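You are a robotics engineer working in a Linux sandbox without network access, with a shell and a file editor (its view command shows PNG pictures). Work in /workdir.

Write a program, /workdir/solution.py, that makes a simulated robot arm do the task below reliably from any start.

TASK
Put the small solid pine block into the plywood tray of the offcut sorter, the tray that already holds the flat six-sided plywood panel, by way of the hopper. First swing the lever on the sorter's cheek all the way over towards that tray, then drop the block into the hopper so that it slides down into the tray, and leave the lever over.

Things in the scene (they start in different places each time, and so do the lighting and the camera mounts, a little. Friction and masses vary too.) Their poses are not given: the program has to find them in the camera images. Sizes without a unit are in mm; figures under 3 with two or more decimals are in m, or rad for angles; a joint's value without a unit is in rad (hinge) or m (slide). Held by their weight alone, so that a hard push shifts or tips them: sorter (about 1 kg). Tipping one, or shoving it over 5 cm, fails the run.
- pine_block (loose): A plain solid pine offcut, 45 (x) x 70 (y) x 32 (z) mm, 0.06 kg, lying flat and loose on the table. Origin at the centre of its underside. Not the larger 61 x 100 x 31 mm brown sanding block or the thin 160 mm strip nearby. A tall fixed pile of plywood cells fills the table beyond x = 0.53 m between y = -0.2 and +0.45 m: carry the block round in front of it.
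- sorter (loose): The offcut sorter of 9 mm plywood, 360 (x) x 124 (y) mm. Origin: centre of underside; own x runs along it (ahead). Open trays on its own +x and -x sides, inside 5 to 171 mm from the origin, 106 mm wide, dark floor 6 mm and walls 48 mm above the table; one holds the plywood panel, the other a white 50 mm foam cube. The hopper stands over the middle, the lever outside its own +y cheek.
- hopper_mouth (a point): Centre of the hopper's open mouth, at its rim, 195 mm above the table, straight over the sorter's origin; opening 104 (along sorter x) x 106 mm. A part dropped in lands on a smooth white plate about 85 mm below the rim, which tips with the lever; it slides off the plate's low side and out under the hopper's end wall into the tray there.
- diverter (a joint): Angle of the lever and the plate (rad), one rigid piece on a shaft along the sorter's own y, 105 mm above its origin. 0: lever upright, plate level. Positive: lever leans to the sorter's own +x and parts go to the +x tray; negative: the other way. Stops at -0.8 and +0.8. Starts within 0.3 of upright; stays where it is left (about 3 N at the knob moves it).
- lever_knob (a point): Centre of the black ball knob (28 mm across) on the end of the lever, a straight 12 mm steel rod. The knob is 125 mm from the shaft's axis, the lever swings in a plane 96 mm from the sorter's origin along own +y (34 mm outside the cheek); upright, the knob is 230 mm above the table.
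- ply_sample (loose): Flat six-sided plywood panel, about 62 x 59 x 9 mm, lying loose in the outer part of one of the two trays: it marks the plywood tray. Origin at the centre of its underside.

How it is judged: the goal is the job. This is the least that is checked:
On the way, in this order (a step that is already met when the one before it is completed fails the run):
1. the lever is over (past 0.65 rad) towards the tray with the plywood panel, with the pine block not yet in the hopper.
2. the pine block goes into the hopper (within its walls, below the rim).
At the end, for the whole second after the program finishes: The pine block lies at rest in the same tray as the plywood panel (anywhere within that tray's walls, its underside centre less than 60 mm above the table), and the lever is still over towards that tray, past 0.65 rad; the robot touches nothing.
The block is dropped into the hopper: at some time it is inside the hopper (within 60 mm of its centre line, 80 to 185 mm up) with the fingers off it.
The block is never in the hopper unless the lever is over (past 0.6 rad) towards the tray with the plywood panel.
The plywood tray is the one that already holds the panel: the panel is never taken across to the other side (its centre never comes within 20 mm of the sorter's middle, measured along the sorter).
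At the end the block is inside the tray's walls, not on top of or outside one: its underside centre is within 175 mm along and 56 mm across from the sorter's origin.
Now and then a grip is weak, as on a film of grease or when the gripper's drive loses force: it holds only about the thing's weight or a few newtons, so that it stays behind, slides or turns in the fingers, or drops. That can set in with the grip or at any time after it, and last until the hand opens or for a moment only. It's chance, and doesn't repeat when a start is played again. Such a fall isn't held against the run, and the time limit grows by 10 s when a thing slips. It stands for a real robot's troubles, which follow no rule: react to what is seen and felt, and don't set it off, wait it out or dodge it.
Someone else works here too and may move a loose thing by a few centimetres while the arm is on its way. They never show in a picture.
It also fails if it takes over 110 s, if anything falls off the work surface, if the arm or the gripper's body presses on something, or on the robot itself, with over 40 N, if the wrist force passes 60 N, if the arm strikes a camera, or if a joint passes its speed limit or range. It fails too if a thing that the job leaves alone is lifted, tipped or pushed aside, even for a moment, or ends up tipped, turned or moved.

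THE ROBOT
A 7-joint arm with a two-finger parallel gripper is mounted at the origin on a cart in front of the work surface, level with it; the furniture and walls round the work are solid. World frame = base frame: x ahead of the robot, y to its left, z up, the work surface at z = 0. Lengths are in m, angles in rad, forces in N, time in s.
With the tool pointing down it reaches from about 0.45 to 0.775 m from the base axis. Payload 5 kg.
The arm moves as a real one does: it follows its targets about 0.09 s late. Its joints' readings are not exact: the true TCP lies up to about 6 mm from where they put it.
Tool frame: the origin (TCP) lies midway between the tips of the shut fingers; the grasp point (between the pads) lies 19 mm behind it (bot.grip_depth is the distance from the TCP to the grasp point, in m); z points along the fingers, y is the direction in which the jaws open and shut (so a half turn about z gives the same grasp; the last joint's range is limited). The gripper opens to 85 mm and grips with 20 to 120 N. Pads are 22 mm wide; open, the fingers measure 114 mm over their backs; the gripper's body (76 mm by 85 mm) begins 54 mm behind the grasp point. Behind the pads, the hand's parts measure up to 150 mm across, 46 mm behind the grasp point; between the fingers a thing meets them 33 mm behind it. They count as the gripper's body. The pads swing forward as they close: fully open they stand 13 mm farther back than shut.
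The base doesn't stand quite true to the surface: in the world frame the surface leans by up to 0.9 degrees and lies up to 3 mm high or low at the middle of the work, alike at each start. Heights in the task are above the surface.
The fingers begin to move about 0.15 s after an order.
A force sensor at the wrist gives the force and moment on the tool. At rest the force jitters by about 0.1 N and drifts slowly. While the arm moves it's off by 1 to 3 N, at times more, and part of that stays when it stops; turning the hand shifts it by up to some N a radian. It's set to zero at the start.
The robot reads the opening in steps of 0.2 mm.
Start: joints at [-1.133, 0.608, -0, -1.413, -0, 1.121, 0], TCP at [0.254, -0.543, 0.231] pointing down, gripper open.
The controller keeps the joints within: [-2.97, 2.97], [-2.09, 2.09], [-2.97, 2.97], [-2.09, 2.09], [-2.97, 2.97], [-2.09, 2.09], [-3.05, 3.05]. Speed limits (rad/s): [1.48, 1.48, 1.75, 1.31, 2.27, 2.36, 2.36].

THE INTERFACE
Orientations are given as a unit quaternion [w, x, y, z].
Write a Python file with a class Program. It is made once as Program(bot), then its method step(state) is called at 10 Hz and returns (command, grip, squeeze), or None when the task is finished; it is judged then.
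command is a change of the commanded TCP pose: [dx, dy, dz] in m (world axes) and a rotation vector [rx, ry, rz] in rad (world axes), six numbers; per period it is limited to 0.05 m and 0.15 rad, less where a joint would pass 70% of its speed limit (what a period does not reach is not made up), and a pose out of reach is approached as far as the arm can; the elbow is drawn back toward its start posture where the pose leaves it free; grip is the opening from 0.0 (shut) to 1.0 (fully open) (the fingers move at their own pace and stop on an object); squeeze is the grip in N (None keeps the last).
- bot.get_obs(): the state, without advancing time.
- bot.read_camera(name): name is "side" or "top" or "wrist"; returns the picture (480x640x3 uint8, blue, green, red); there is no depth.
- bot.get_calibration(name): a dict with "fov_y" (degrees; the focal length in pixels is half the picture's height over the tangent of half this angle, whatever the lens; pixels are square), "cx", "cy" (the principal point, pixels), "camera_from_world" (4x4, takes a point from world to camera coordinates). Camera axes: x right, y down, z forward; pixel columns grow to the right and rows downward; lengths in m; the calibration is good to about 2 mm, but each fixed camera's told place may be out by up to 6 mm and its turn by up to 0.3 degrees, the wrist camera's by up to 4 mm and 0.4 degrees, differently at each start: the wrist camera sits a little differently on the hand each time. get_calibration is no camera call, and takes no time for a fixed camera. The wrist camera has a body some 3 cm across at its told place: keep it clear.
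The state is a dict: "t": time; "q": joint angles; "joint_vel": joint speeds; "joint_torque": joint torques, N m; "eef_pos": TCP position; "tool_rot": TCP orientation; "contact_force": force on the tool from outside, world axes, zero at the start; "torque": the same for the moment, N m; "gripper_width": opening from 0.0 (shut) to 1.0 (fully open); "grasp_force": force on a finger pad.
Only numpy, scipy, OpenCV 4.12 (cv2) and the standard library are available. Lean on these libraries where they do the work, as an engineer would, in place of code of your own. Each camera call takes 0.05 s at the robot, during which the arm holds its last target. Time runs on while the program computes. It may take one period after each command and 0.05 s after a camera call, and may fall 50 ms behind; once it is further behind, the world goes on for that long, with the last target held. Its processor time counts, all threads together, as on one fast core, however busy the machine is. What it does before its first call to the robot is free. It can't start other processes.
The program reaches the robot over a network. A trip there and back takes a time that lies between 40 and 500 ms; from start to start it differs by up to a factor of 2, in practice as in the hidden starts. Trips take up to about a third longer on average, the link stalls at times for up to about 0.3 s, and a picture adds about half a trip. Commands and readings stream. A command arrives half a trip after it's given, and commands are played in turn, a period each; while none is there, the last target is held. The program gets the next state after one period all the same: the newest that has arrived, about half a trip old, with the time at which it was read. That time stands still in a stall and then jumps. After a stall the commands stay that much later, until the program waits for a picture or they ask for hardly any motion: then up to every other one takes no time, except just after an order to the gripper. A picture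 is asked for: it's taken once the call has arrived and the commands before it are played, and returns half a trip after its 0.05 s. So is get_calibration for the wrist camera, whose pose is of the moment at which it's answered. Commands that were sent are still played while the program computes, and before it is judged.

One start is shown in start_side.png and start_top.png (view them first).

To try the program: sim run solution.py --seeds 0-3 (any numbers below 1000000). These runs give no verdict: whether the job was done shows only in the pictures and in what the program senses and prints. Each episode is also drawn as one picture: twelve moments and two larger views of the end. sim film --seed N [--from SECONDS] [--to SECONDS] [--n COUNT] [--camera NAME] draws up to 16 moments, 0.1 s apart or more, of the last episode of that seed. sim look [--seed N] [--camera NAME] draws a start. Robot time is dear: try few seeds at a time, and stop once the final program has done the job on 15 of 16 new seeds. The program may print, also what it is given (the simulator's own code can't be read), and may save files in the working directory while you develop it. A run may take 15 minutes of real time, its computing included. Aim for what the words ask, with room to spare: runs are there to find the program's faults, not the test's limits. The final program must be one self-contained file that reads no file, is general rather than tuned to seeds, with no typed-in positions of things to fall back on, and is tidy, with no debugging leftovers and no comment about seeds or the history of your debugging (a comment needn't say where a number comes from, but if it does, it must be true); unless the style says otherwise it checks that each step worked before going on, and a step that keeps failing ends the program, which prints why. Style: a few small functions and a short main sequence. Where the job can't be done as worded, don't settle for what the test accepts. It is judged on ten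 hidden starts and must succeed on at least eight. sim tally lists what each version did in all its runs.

View /workdir/start_side.png

View /workdir/start_top.png

```bash
cd /workdir; ls -la; sim --help; sim run --help; sim look --help; sim film --help; python3 -c "import cv2,scipy;print(cv2.__version__,scipy.__version__)"; nproc
```

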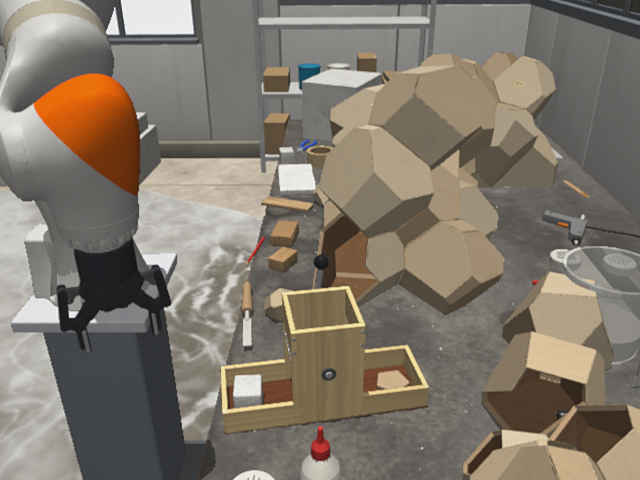

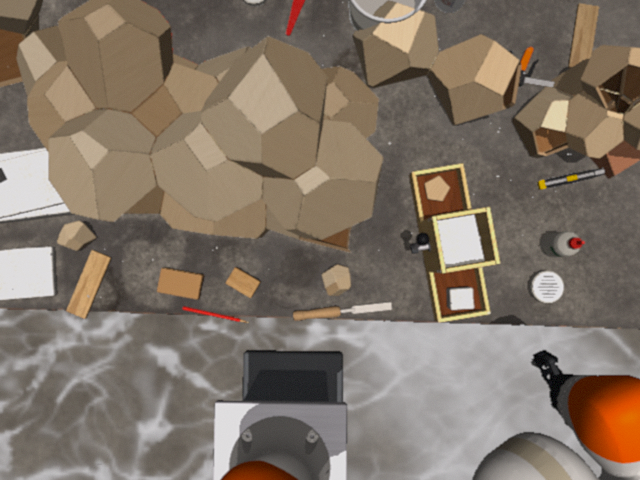

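```text
total 860
drwxr-xr-x  3 agent agent   4096 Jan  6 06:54 .
drwxr-xr-x 23 root  root    4096 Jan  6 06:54 ..
drwxr-xr-x  2 agent agent   4096 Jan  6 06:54 pics
-rw-r--r--  1 agent agent 402944 Jan  1  1970 start_side.png
-rw-r--r--  1 agent agent 460320 Jan  1  1970 start_top.png
usage: sim [-h] {run,look,film,tally} ...

positional arguments:
  {run,look,film,tally}

options:
  -h, --help            show this help message and exit
usage: sim run [-h] [--seeds SEEDS] [--film] program

positional arguments:
  program

options:
  -h, --help     show this help message and exit
  --seeds SEEDS
  --film
usage: sim look [-h] [--seed SEED] [--camera CAMERA]

options:
  -h, --help       show this help message and exit
  --seed SEED
  --camera CAMERA
usage: sim film [-h] [--seed SEED] [--from START] [--to STOP] [--n N]
                [--camera CAMERA]

options:
  -h, --help       show this help message and exit
  --seed SEED
  --from START
  --to STOP
  --n N
  --camera CAMERA
4.12.0 1.16.1
4
```

```bash
cd /workdir; for s in 1 2 3; do sim look --seed $s; done; sim look --seed 1 --camera wrist; sim look --seed 1 --camera top; ls -la pics; sim tally
```

```text
picture: /workdir/pics/look_1.png
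picture: /workdir/pics/look_2.png
picture: /workdir/pics/look_3.png
picture: /workdir/pics/look_4.png
picture: /workdir/pics/look_5.png
total 2136
drwxr-xr-x 2 agent agent   4096 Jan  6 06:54 .
drwxr-xr-x 3 agent agent   4096 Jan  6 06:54 ..
-rw-r--r-- 1 agent agent 393500 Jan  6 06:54 look_1.png
-rw-r--r-- 1 agent agent 396595 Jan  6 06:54 look_2.png
-rw-r--r-- 1 agent agent 394406 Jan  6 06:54 look_3.png
-rw-r--r-- 1 agent agent 521268 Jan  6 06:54 look_4.png
-rw-r--r-- 1 agent agent 459154 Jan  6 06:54 look_5.png
no runs yet
```

```bash
cd /workdir; for s in 2 3 4 5 6; do sim look --seed $s --camera top; done; python3 -c "
import cv2,numpy as np
r=lambda i:cv2.imread(f'pics/look_{i}.png')
cv2.imwrite('m1.png',np.vstack([np.hstack([r(1),r(2)]),np.hstack([r(3),r(4)])]))
cv2.imwrite('m2.png',np.vstack([np.hstack([r(5),r(6),r(7)]),np.hstack([r(8),r(9),r(10)])]))
"
```

View /workdir/m1.png

View /workdir/m2.png

```text
picture: /workdir/pics/look_6.png
picture: /workdir/pics/look_7.png
picture: /workdir/pics/look_8.png
picture: /workdir/pics/look_9.png
picture: /workdir/pics/look_10.png
```

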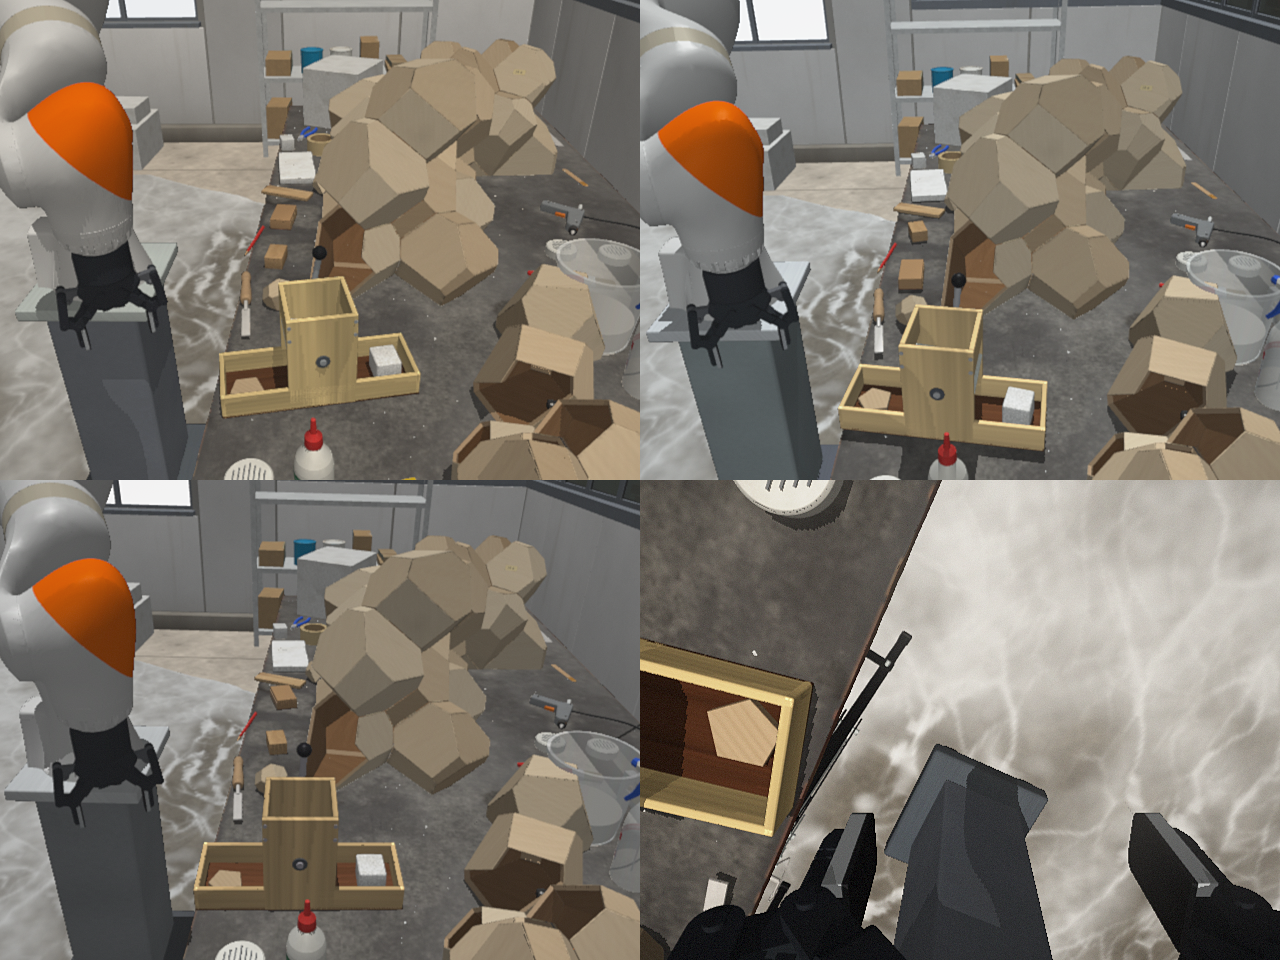

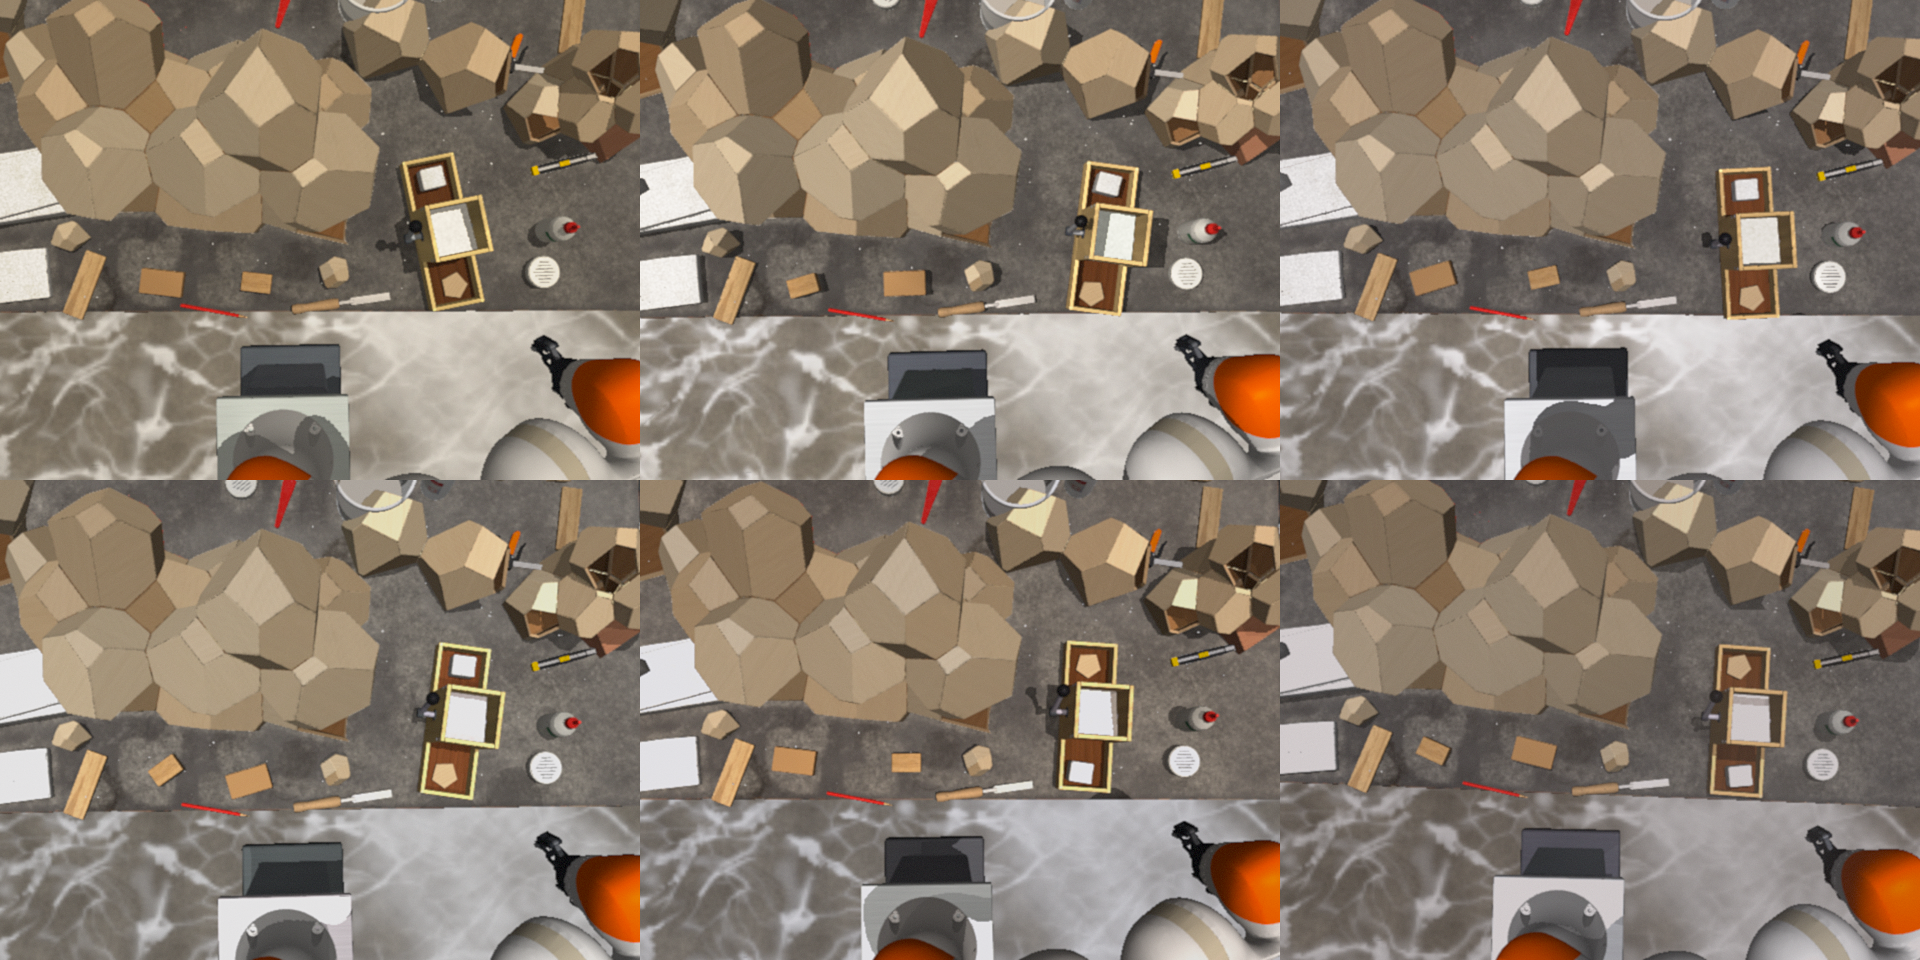

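```bash
cd /workdir; mkdir -p data; cat > probe.py <<'E'
import numpy as np, pickle, time, os
class Program:
    def __init__(s,bot):
        s.bot=bot
    def step(s,st):
        d={'st':st}
        for n in('top','side','wrist'):
            d[n]=(s.bot.read_camera(n),s.bot.get_calibration(n))
            print(n,d[n][1], s.bot.get_obs()['t'])
        print(st,s.bot.grip_depth,[a for a in dir(s.bot) if not a.startswith('_')])
        pickle.dump(d,open(f'/workdir/data/p{time.time():.3f}.pkl','wb'))
        return None
E
time sim run probe.py --seeds 0-1; ls data pics
```

```text
seed 0: ran (3.08 s)
  peaks (forces smoothed over 0.04 s; joint_speed as a share of its limit): {'wrist_N': 0.02, 'joint_speed': 0.0}
  printed:
    top {'fov_y': 43.4943854089635, 'cx': 311.845705347793, 'cy': 236.2460465690683, 'camera_from_world': array([[ 0.0027636 , -0.99991631,  0.01263856, -0.05498185],
           [-0.99884253, -0.0033671 , -0.04798199,  0.56724978],
           [ 0.04802053, -0.01249133, -0.99876824,  1.43938824],
           [ 0.        ,  0.        ,  0.        ,  1.        ]])} 0.3417
    side {'fov_y': 44.376292058850915, 'cx': 317.7475932009414, 'cy': 241.01295925890852, 'camera_from_world': array([[ 0.99949949, -0.00612973, -0.03103551, -0.53709307],
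           [-0.03029191, -0.46827187, -0.88306503,  0.11760929],
           [-0.00912011,  0.88356317, -0.46822318,  1.45230593],
           [ 0.        ,  0.        ,  0.        ,  1.        ]])} 0.8167
    wrist {'fov_y': 56.64066081189726, 'cx': 315.64522572814, 'cy': 239.14918740773962, 'camera_from_world': array([[-9.05785333e-01, -4.23736260e-01,  7.15815904e-04,
             1.80852874e-02],
           [-4.00411745e-01,  8.56476781e-01,  3.25757513e-01,
             5.23325142e-01],
           [-1.38648350e-01,  2.94779756e-01, -9.45453082e-01,
             5.76860249e-01],
           [ 0.00000000e+00,  0.00000000e+00,  0.00000000e+00,
             1.00000000e+00]])} 1.6417
    {'t': 0.0, 'q': array([-1.13300158e+00,  6.07799525e-01,  2.99450555e-06, -1.41319906e+00,
           -5.66868328e-09,  1.12059611e+00,  2.87783434e-06]), 'joint_vel': array([-0.003168  , -0.00196171, -0.00305694, -0.00068608,  0.00165137,
            0.0057113 ,  0.00041218]), 'joint_torque': array([ 8.37167633e-01, -5.87015138e+01, -1.06796842e-01,  2.37636840e+01,
           -6.05412207e-01,  1.94108978e-02,  6.22570484e-03]), 'eef_pos': array([ 0.25436292, -0.54340282,  0.23132172]), 'tool_rot': array([-1.26763074e-06,  8.43783990e-01, -5.36682939e-01, -4.04589979e-07]), 'contact_force': array([0., 0., 0.]), 'torque': array([-0.00446669, -0.00288922, -0.00671861]), 'grasp_force': 0.0, 'gripper_width': 1.0009953161592504} 0.0187 ['PlanningError', 'get_calibration', 'get_obs', 'grip_depth', 'read_camera']
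seed 1: ran (2.7 s)
  peaks (forces smoothed over 0.04 s; joint_speed as a share of its limit): {'wrist_N': 0.02, 'joint_speed': 0.0}
  printed:
    top {'fov_y': 43.4943854089635, 'cx': 311.845705347793, 'cy': 236.2460465690683, 'camera_from_world': array([[-0.01918729, -0.99966712,  0.01724831, -0.06147193],
           [-0.99954117,  0.01877477, -0.02376884,  0.53271643],
           [ 0.02343709, -0.01769646, -0.99956868,  1.44806882],
           [ 0.        ,  0.        ,  0.        ,  1.        ]])} 0.275
    side {'fov_y': 44.376292058850915, 'cx': 317.7475932009414, 'cy': 241.01295925890852, 'camera_from_world': array([[ 0.99970107,  0.01274146, -0.02086682, -0.53917872],
           [-0.01177206, -0.49718144, -0.86756673,  0.08260209],
           [-0.02142866,  0.86755304, -0.49688283,  1.46862693],
           [ 0.        ,  0.        ,  0.        ,  1.        ]])} 0.675
    wrist {'fov_y': 56.64066081189726, 'cx': 315.64522572814, 'cy': 239.14918740773962, 'camera_from_world': array([[-9.05785238e-01, -4.23736463e-01,  7.15757010e-04,
             1.80818433e-02],
           [-4.00411989e-01,  8.56476759e-01,  3.25757273e-01,
             5.23325229e-01],
           [-1.38648264e-01,  2.94779531e-01, -9.45453165e-01,
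             5.76859122e-01],
           [ 0.00000000e+00,  0.00000000e+00,  0.00000000e+00,
             1.00000000e+00]])} 1.2917
    {'t': 0.0, 'q': array([-1.13299980e+00,  6.07801159e-01,  5.08585685e-07, -1.41320084e+00,
            4.97878874e-07,  1.12060082e+00, -6.45499534e-07]), 'joint_vel': array([-0.00268687, -0.00073981,  0.00322034,  0.00216026,  0.00206438,
            0.00321386,  0.0013548 ]), 'joint_torque': array([ 8.38083892e-01, -5.86946959e+01, -1.03519256e-01,  2.37717999e+01,
           -5.99338958e-01,  2.20294275e-02,  6.11895574e-03]), 'eef_pos': array([ 0.25436169, -0.54340067,  0.2313201 ]), 'tool_rot': array([-3.03968583e-06,  8.43784808e-01, -5.36681654e-01, -4.09085249e-06]), 'contact_force': array([0., 0., 0.]), 'torque': array([ 0.00662999, -0.01516911,  0.00448793]), 'grasp_force': 0.0, 'gripper_width': 1.0009953161592504} 0.0187 ['PlanningError', 'get_calibration', 'get_obs', 'grip_depth', 'read_camera']
2 run
data:
p1799218523.005.pkl
p1799218524.108.pkl

pics:
look_1.png
look_10.png
look_2.png
look_3.png
look_4.png
look_5.png
look_6.png
look_7.png
look_8.png
look_9.png

real	0m6.510s
user	0m0.027s
sys	0m0.012s
```

```bash
cd /workdir; cat > an.py <<'E'
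import pickle,glob,numpy as np,cv2
from scipy.spatial.transform import Rotation as R
np.set_printoptions(precision=4,suppress=True)
def bp(c,uv,z):
    f=240/np.tan(np.radians(c['fov_y'])/2);T=np.linalg.inv(c['camera_from_world'])
    d=T[:3,:3]@[(uv[0]-c['cx'])/f,(uv[1]-c['cy'])/f,1];return T[:3,3]+d*(z-T[2,3])/d[2]
fs=sorted(glob.glob('data/p*.pkl'))
for f in fs:
    d=pickle.load(open(f,'rb'));st=d['st']
    Rt=R.from_quat(st['tool_rot'],scalar_first=True).as_matrix()
    T=np.linalg.inv(d['wrist'][1]['camera_from_world'])
    print(Rt,'\ncam in tool',Rt.T@(T[:3,3]-st['eef_pos']),'\n',Rt.T@T[:3,:3])
    for n in('top','side'):print(n,np.linalg.inv(d[n][1]['camera_from_world'])[:3,3])
d=pickle.load(open(fs[0],'rb'));c=d['top'][1]
for n,uv,z in[('block',(243,282),.032),('sand',(180,283),.03),('hop',(465,240),.195),('knob',(423,240),.23),('edge',(240,313),0),('cell',(336,279),.03),('pile',(320,240),.03),('pile',(230,232),.1),('bottle',(575,243),.15)]:print(n,bp(c,uv,z))
cv2.imwrite('m1.png',np.hstack([cv2.resize(d['top'][0][150:340,380:570],None,fx=4,fy=4,interpolation=cv2.INTER_CUBIC),cv2.resize(d['side'][0][245:435,215:435],None,fx=4,fy=4,interpolation=cv2.INTER_CUBIC)]))
cv2.imwrite('m2.png',cv2.resize(d['top'][0][200:340,40:400],None,fx=4,fy=4,interpolation=cv2.INTER_CUBIC))
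E
python3 an.py
```

View /workdir/m1.png

View /workdir/m2.png

```text
[[ 0.4239 -0.9057 -0.    ]
 [-0.9057 -0.4239  0.    ]
 [-0.     -0.     -1.    ]] 
cam in tool [ 0.0827 -0.0182 -0.1436] 
 [[-0.0002 -0.9455 -0.3257]
 [ 1.     -0.0005  0.0006]
 [-0.0007 -0.3257  0.9455]]
top [ 0.4974 -0.0458  1.4612]
side [ 0.5715 -1.2262  0.7901]
[[ 0.4239 -0.9057  0.    ]
 [-0.9057 -0.4239  0.    ]
 [-0.     -0.     -1.    ]] 
cam in tool [ 0.0827 -0.0182 -0.1436] 
 [[-0.0002 -0.9455 -0.3258]
 [ 1.     -0.0004  0.0006]
 [-0.0007 -0.3258  0.9455]]
top [ 0.4976 -0.0351  1.4655]
side [ 0.5536 -1.2314  0.7672]
block [0.4256 0.0939 0.032 ]
sand [0.4261 0.243  0.03  ]
hop [ 0.513  -0.3919  0.195 ]
knob [ 0.5142 -0.2957  0.23  ]
edge [0.3493 0.1055 0.    ]
cell [ 0.4282 -0.1266  0.03  ]
pile [ 0.5216 -0.0904  0.03  ]
pile [0.5423 0.1147 0.1   ]
bottle [ 0.5024 -0.6467  0.15  ]
```

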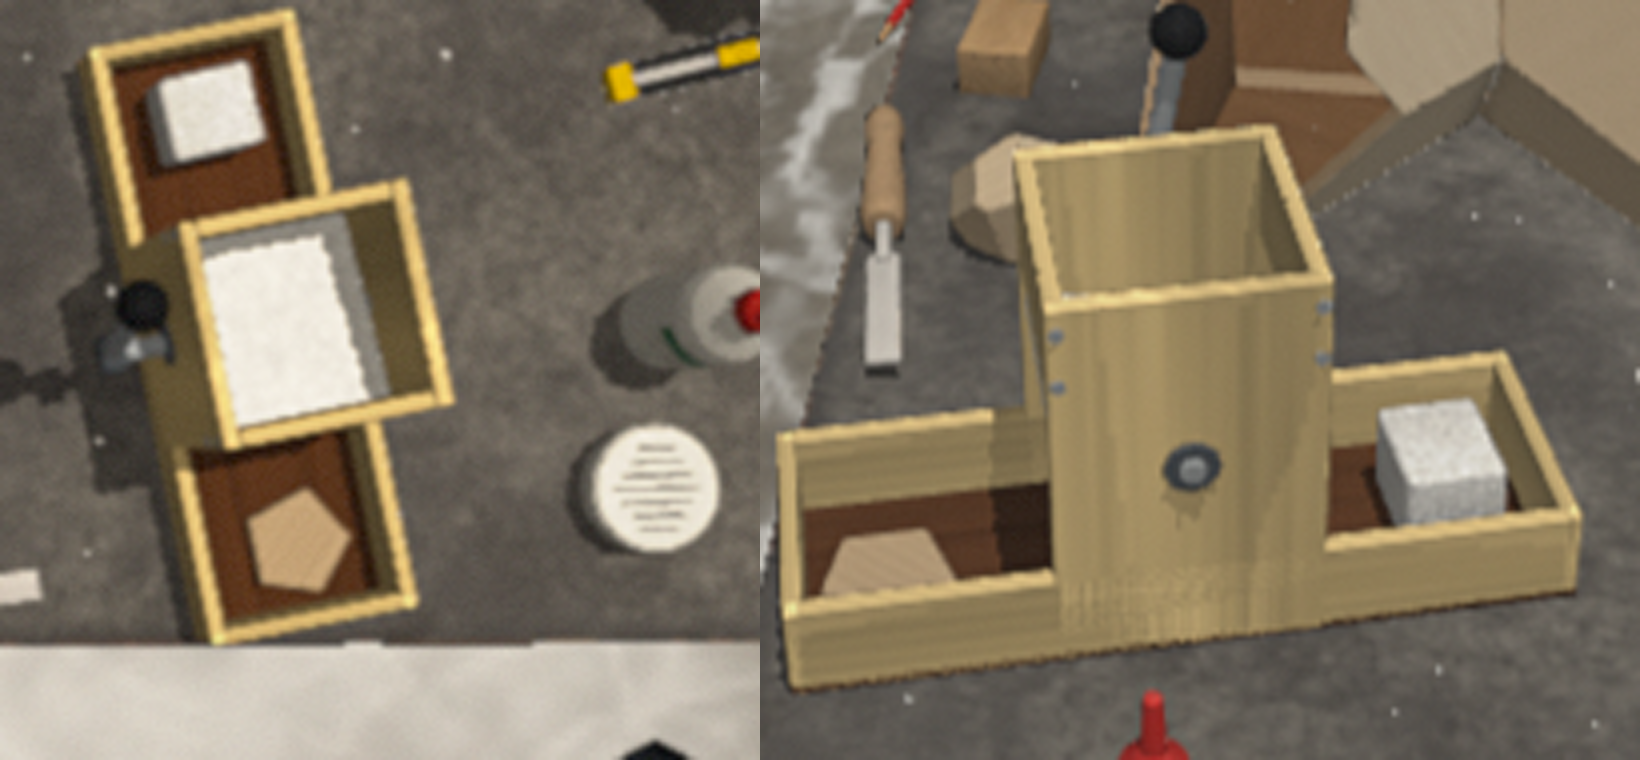

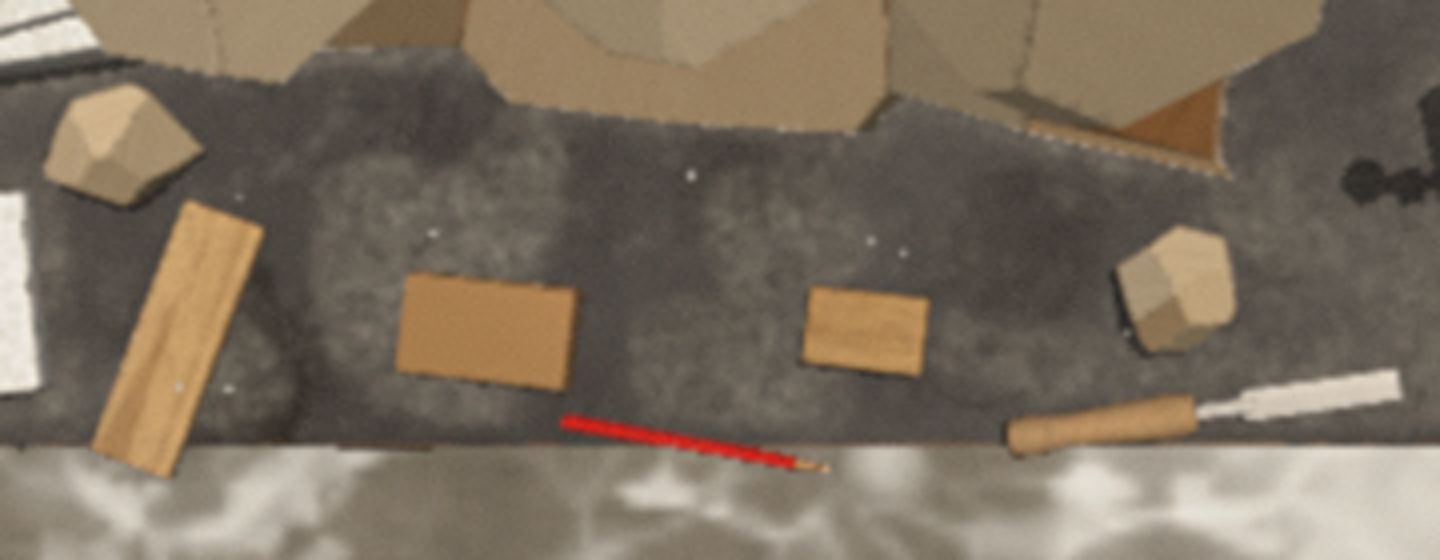

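```bash
cd /workdir; cat > base.py <<'E'
import itertools

import cv2
import numpy as np
from scipy.ndimage import map_coordinates
from scipy.optimize import least_squares, minimize
from scipy.spatial.transform import Rotation

RIM_Z, TRAY_Z = 0.195, 0.048
BLOCK = (0.070, 0.045, 0.032)

class Failure(Exception):
    pass

def to_world(pose, points):
    x, y, z, yaw = pose
    c, s = np.cos(yaw), np.sin(yaw)
    return np.asarray(points) @ np.array([[c, s, 0], [-s, c, 0], [0, 0, 1]]) + [x, y, z]

class View:
    def __init__(self, image, cal):
        self.image = image.astype(np.float32)
        self.focal = image.shape[0] / 2 / np.tan(np.radians(cal["fov_y"]) / 2)
        self.centre = np.array([cal["cx"], cal["cy"]])
        self.rot, self.shift = np.asarray(cal["camera_from_world"])[:3, :3], np.asarray(cal["camera_from_world"])[:3, 3]
        self.eye = -self.rot.T @ self.shift
    def project(self, points):
        p = points @ self.rot.T + self.shift
        return self.focal * p[..., :2] / p[..., 2:] + self.centre
    def on_plane(self, pixel, z):
        ray = self.rot.T @ np.append((pixel - self.centre) / self.focal, 1)
        return self.eye + ray * (z - self.eye[2]) / ray[2]
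    def sample(self, layer, points):
        uv = self.project(points).astype(np.float32)
        return cv2.remap(layer, uv, None, cv2.INTER_LINEAR, borderMode=cv2.BORDER_REPLICATE)
    def pixels_per_metre(self, z):
        return self.focal / (self.eye[2] - z)

def rim_lines():
    a, b, c = 0.0565, 0.0575, 0.1755
    lines = []
    for s in (1, -1):
        lines += [((-a, s * b, RIM_Z), (a, s * b, RIM_Z)), ((s * a, -b, RIM_Z), (s * a, b, RIM_Z)),
                  ((s * c, -b, TRAY_Z), (s * c, b, TRAY_Z))]
        lines += [((s * 0.08, t * b, TRAY_Z), (s * c, t * b, TRAY_Z)) for t in (1, -1)]
    return np.array(lines)

def rim_layer(view):
    blue, green, red = cv2.split(view.image)
    return np.log(np.maximum(red + green - blue, 0) + 20)

def search_sorter(view, low, high, yaws, cell=0.003):
    half = 70
    xs, ys = (np.arange(a - half * cell, b + half * cell, cell) for a, b in zip(low, high))
    gx, gy = np.meshgrid(xs, ys)
    layer = cv2.GaussianBlur(rim_layer(view), (0, 0), 0.001 * view.pixels_per_metre(0.1))
    ridges = {}
    for z in (RIM_Z, TRAY_Z):
        plan = view.sample(layer, np.dstack([gx, gy, np.full_like(gx, z)]))
        ridges[z] = np.minimum(cv2.morphologyEx(plan, cv2.MORPH_TOPHAT, np.ones((6, 6))), 0.4)
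    best = (-np.inf, None)
    for yaw in yaws:
        lines = to_world((0, 0, 0, yaw), rim_lines())
        score = 0
        for z, ridge in ridges.items():
            stencil = np.zeros((2 * half + 1,) * 2, np.float32)
            cv2.polylines(stencil, np.int32(np.round(lines[lines[:, 0, 2] == z, :, :2] / cell + half)), False, 1, 2)
            score = score + cv2.matchTemplate(ridge, stencil - stencil.mean(), cv2.TM_CCORR)
        _, peak, _, (i, j) = cv2.minMaxLoc(score)
        if peak > best[0]:
            best = (peak, np.array([xs[i + half], ys[j + half], 0, yaw]))
    return best[1]

def refine_sorter(view, pose):
    lines = rim_lines()
    along = lines[:, 1] - lines[:, 0]
    across = np.cross(along, [0, 0, 1]) / np.linalg.norm(along, axis=1, keepdims=True)
    middle = lines[:, 0] + np.linspace(0.08, 0.92, 16)[:, None, None] * along
    probes = np.array([(middle + d * across).reshape(-1, 3) for d in (-0.0065, -0.0025, 0.0025, 0.0065)])
    layer = cv2.GaussianBlur(rim_layer(view), (0, 0), 0.0015 * view.pixels_per_metre(0.1))
    def cost(p):
        v = view.sample(layer, to_world(p, probes))
        return -np.mean(np.tanh((v[[1, 2]] - v[[0, 3]]) / 0.4))
    best = None
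    for dz in (-0.008, 0.008):
        simplex = pose + [0,0,dz,0] + np.vstack([np.zeros(4), np.diag([0.003, 0.003, 0.006, 0.02])])
        fit = minimize(cost, pose, method="Nelder-Mead", options=dict(initial_simplex=simplex, xatol=1e-4, fatol=1e-4))
        if best is None or fit.fun < best.fun: best = fit
    return best.x, -best.fun

def knob_at(angle):
    angle = np.asarray(angle)
    return np.stack([0.125 * np.sin(angle), np.full(angle.shape, 0.096), 0.105 + 0.125 * np.cos(angle)], -1)

def lever_angle(view, sorter):
    angles = np.arange(-0.9, 0.9, 0.005)
    turn = np.linspace(0, 2 * np.pi, 24, endpoint=False)
    ring = np.outer(np.cos(turn), view.rot[0]) + np.outer(np.sin(turn), view.rot[1])
    centres = to_world(sorter, knob_at(angles))[:, None]
    layer = np.log(cv2.GaussianBlur(view.image.max(axis=2), (0, 0), 0.001 * view.pixels_per_metre(0.2)) + 10)
    level = lambda radii: np.mean([view.sample(layer, centres + r * ring).mean(axis=1) for r in radii], axis=0)
    contrast = level((0.016, 0.018)) - level((0.006, 0.010, 0.012))
    return angles[contrast.argmax()], contrast.max()

def box_corners(size):
    return np.array(list(itertools.product((-0.5, 0.5), (-0.5, 0.5), (0, 1)))) * size

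def fit_box(view, outline, size):
    turn = np.linspace(0, 2 * np.pi, 32, endpoint=False)
    directions = np.array([np.cos(turn), np.sin(turn)])
    extent = (outline @ directions).max(axis=0) + 0.5
    ground = np.array([view.on_plane(p, size[2]) for p in outline], np.float32)
    (x, y), (w, h), degrees = cv2.minAreaRect(ground[:, :2].copy())
    scale = view.pixels_per_metre(size[2])
    def misfit(p):
        return np.append(((view.project(to_world(p, box_corners(size))) @ directions).max(axis=0) - extent) / scale, 0.1*p[2])
    fit = least_squares(misfit, [x, y, 0, np.radians(degrees + 90 * (w < h))], x_scale=[.01,.01,.01,.2], max_nfev=15)
    return fit.x, np.sqrt(np.mean(fit.fun ** 2))

def find_block(view, verbose=False):
    blue, _, red = cv2.split(cv2.GaussianBlur(view.image, (0, 0), 0.7))
    warmth = (red - blue) / (red + blue + 30)
    res=[]
    for level in (0.14, 0.2, 0.26):
        mask = cv2.morphologyEx(np.uint8(warmth > level), cv2.MORPH_OPEN, np.ones((3, 3)))
        for contour in cv2.findContours(mask, cv2.RETR_LIST, cv2.CHAIN_APPROX_SIMPLE)[0]:
            area = cv2.contourArea(contour) / view.pixels_per_metre(0.03) ** 2
            if 0.001 < area < 0.006:
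                outline = cv2.convexHull(contour)[:, 0].astype(float)
                for size in (BLOCK,(0.07,0.032,0.045),(0.045,0.032,0.07)):
                    pose, err = fit_box(view, outline, size)
                    res.append((err,level,pose,size))
    res.sort(key=lambda r:r[0])
    if verbose:
        for r in res[:6]:print('   %.4f'%r[0],*r[1:])
    return res[0][2]

def pointing_down(yaw):
    return Rotation.from_euler("xz", [np.pi, yaw])
E
cat > t1.py <<'E'
from base import *
import pickle,glob,time
np.set_printoptions(precision=4,suppress=True)
for f in sorted(glob.glob('data/p*.pkl')):
    d=pickle.load(open(f,'rb'));v=View(*d['top']);t=time.time()
    p=search_sorter(v,(.3,-.8),(.8,.8),np.arange(-1.5,1.5,.05));print(p,time.time()-t)
    p,s=refine_sorter(v,p);print(p,s,lever_angle(v,p),time.time()-t)
    print(refine_sorter(View(*d['side']),p),lever_angle(View(*d['side']),p))
    find_block(v,True);print(time.time()-t)
E
python3 t1.py
```

```text
[ 0.537 -0.38   0.     0.2  ] 0.4211616516113281
[ 0.5377 -0.3794  0.0011  0.1816] 0.8153089284896851 (np.float64(0.18000000000000094), np.float32(0.8170252)) 0.45305848121643066
(array([ 0.545 , -0.3893,  0.0009,  0.1623]), np.float64(0.48005127906799316)) (np.float64(0.250000000000001), np.float32(0.5650232))
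   0.0005 0.2 [0.4245 0.0636 0.0037 1.4369] (0.07, 0.045, 0.032)
   0.0011 0.14 [0.426  0.061  0.038  1.4419] (0.07, 0.045, 0.032)
   0.0011 0.26 [ 0.4221  0.0675 -0.0455  1.4497] (0.07, 0.045, 0.032)
   0.0023 0.26 [0.4269 0.0602 0.0408 1.4412] (0.07, 0.032, 0.045)
   0.0026 0.2 [1.0584 0.4348 0.0278 2.1857] (0.07, 0.045, 0.032)
   0.0027 0.2 [ 0.6671 -0.3636 -0.0093  1.8159] (0.07, 0.045, 0.032)
0.7453122138977051
[ 0.549 -0.434  0.    -0.2  ] 0.40187501907348633
[ 0.5487 -0.4305  0.006  -0.1941] 0.7313827276229858 (np.float64(-0.26499999999999946), np.float32(0.8914547)) 0.438549280166626
(array([ 0.5449, -0.4298,  0.003 , -0.205 ]), np.float64(0.5688568353652954)) (np.float64(-0.2999999999999995), np.float32(0.6827357))
   0.0007 0.14 [ 0.4541  0.2584 -0.0034  1.6081] (0.07, 0.045, 0.032)
   0.0012 0.2 [ 0.4528  0.2671 -0.0446  1.6315] (0.07, 0.045, 0.032)
   0.0021 0.26 [ 0.4515  0.2777 -0.0963  1.6136] (0.07, 0.045, 0.032)
   0.0027 0.26 [ 0.4537  0.2625 -0.029   1.6228] (0.07, 0.032, 0.045)
   0.0028 0.26 [ 0.7498 -0.8125 -0.0132  2.0336] (0.07, 0.045, 0.032)
   0.0029 0.2 [ 0.6833 -0.4568 -0.0042  1.2256] (0.07, 0.045, 0.032)
0.7698311805725098
```

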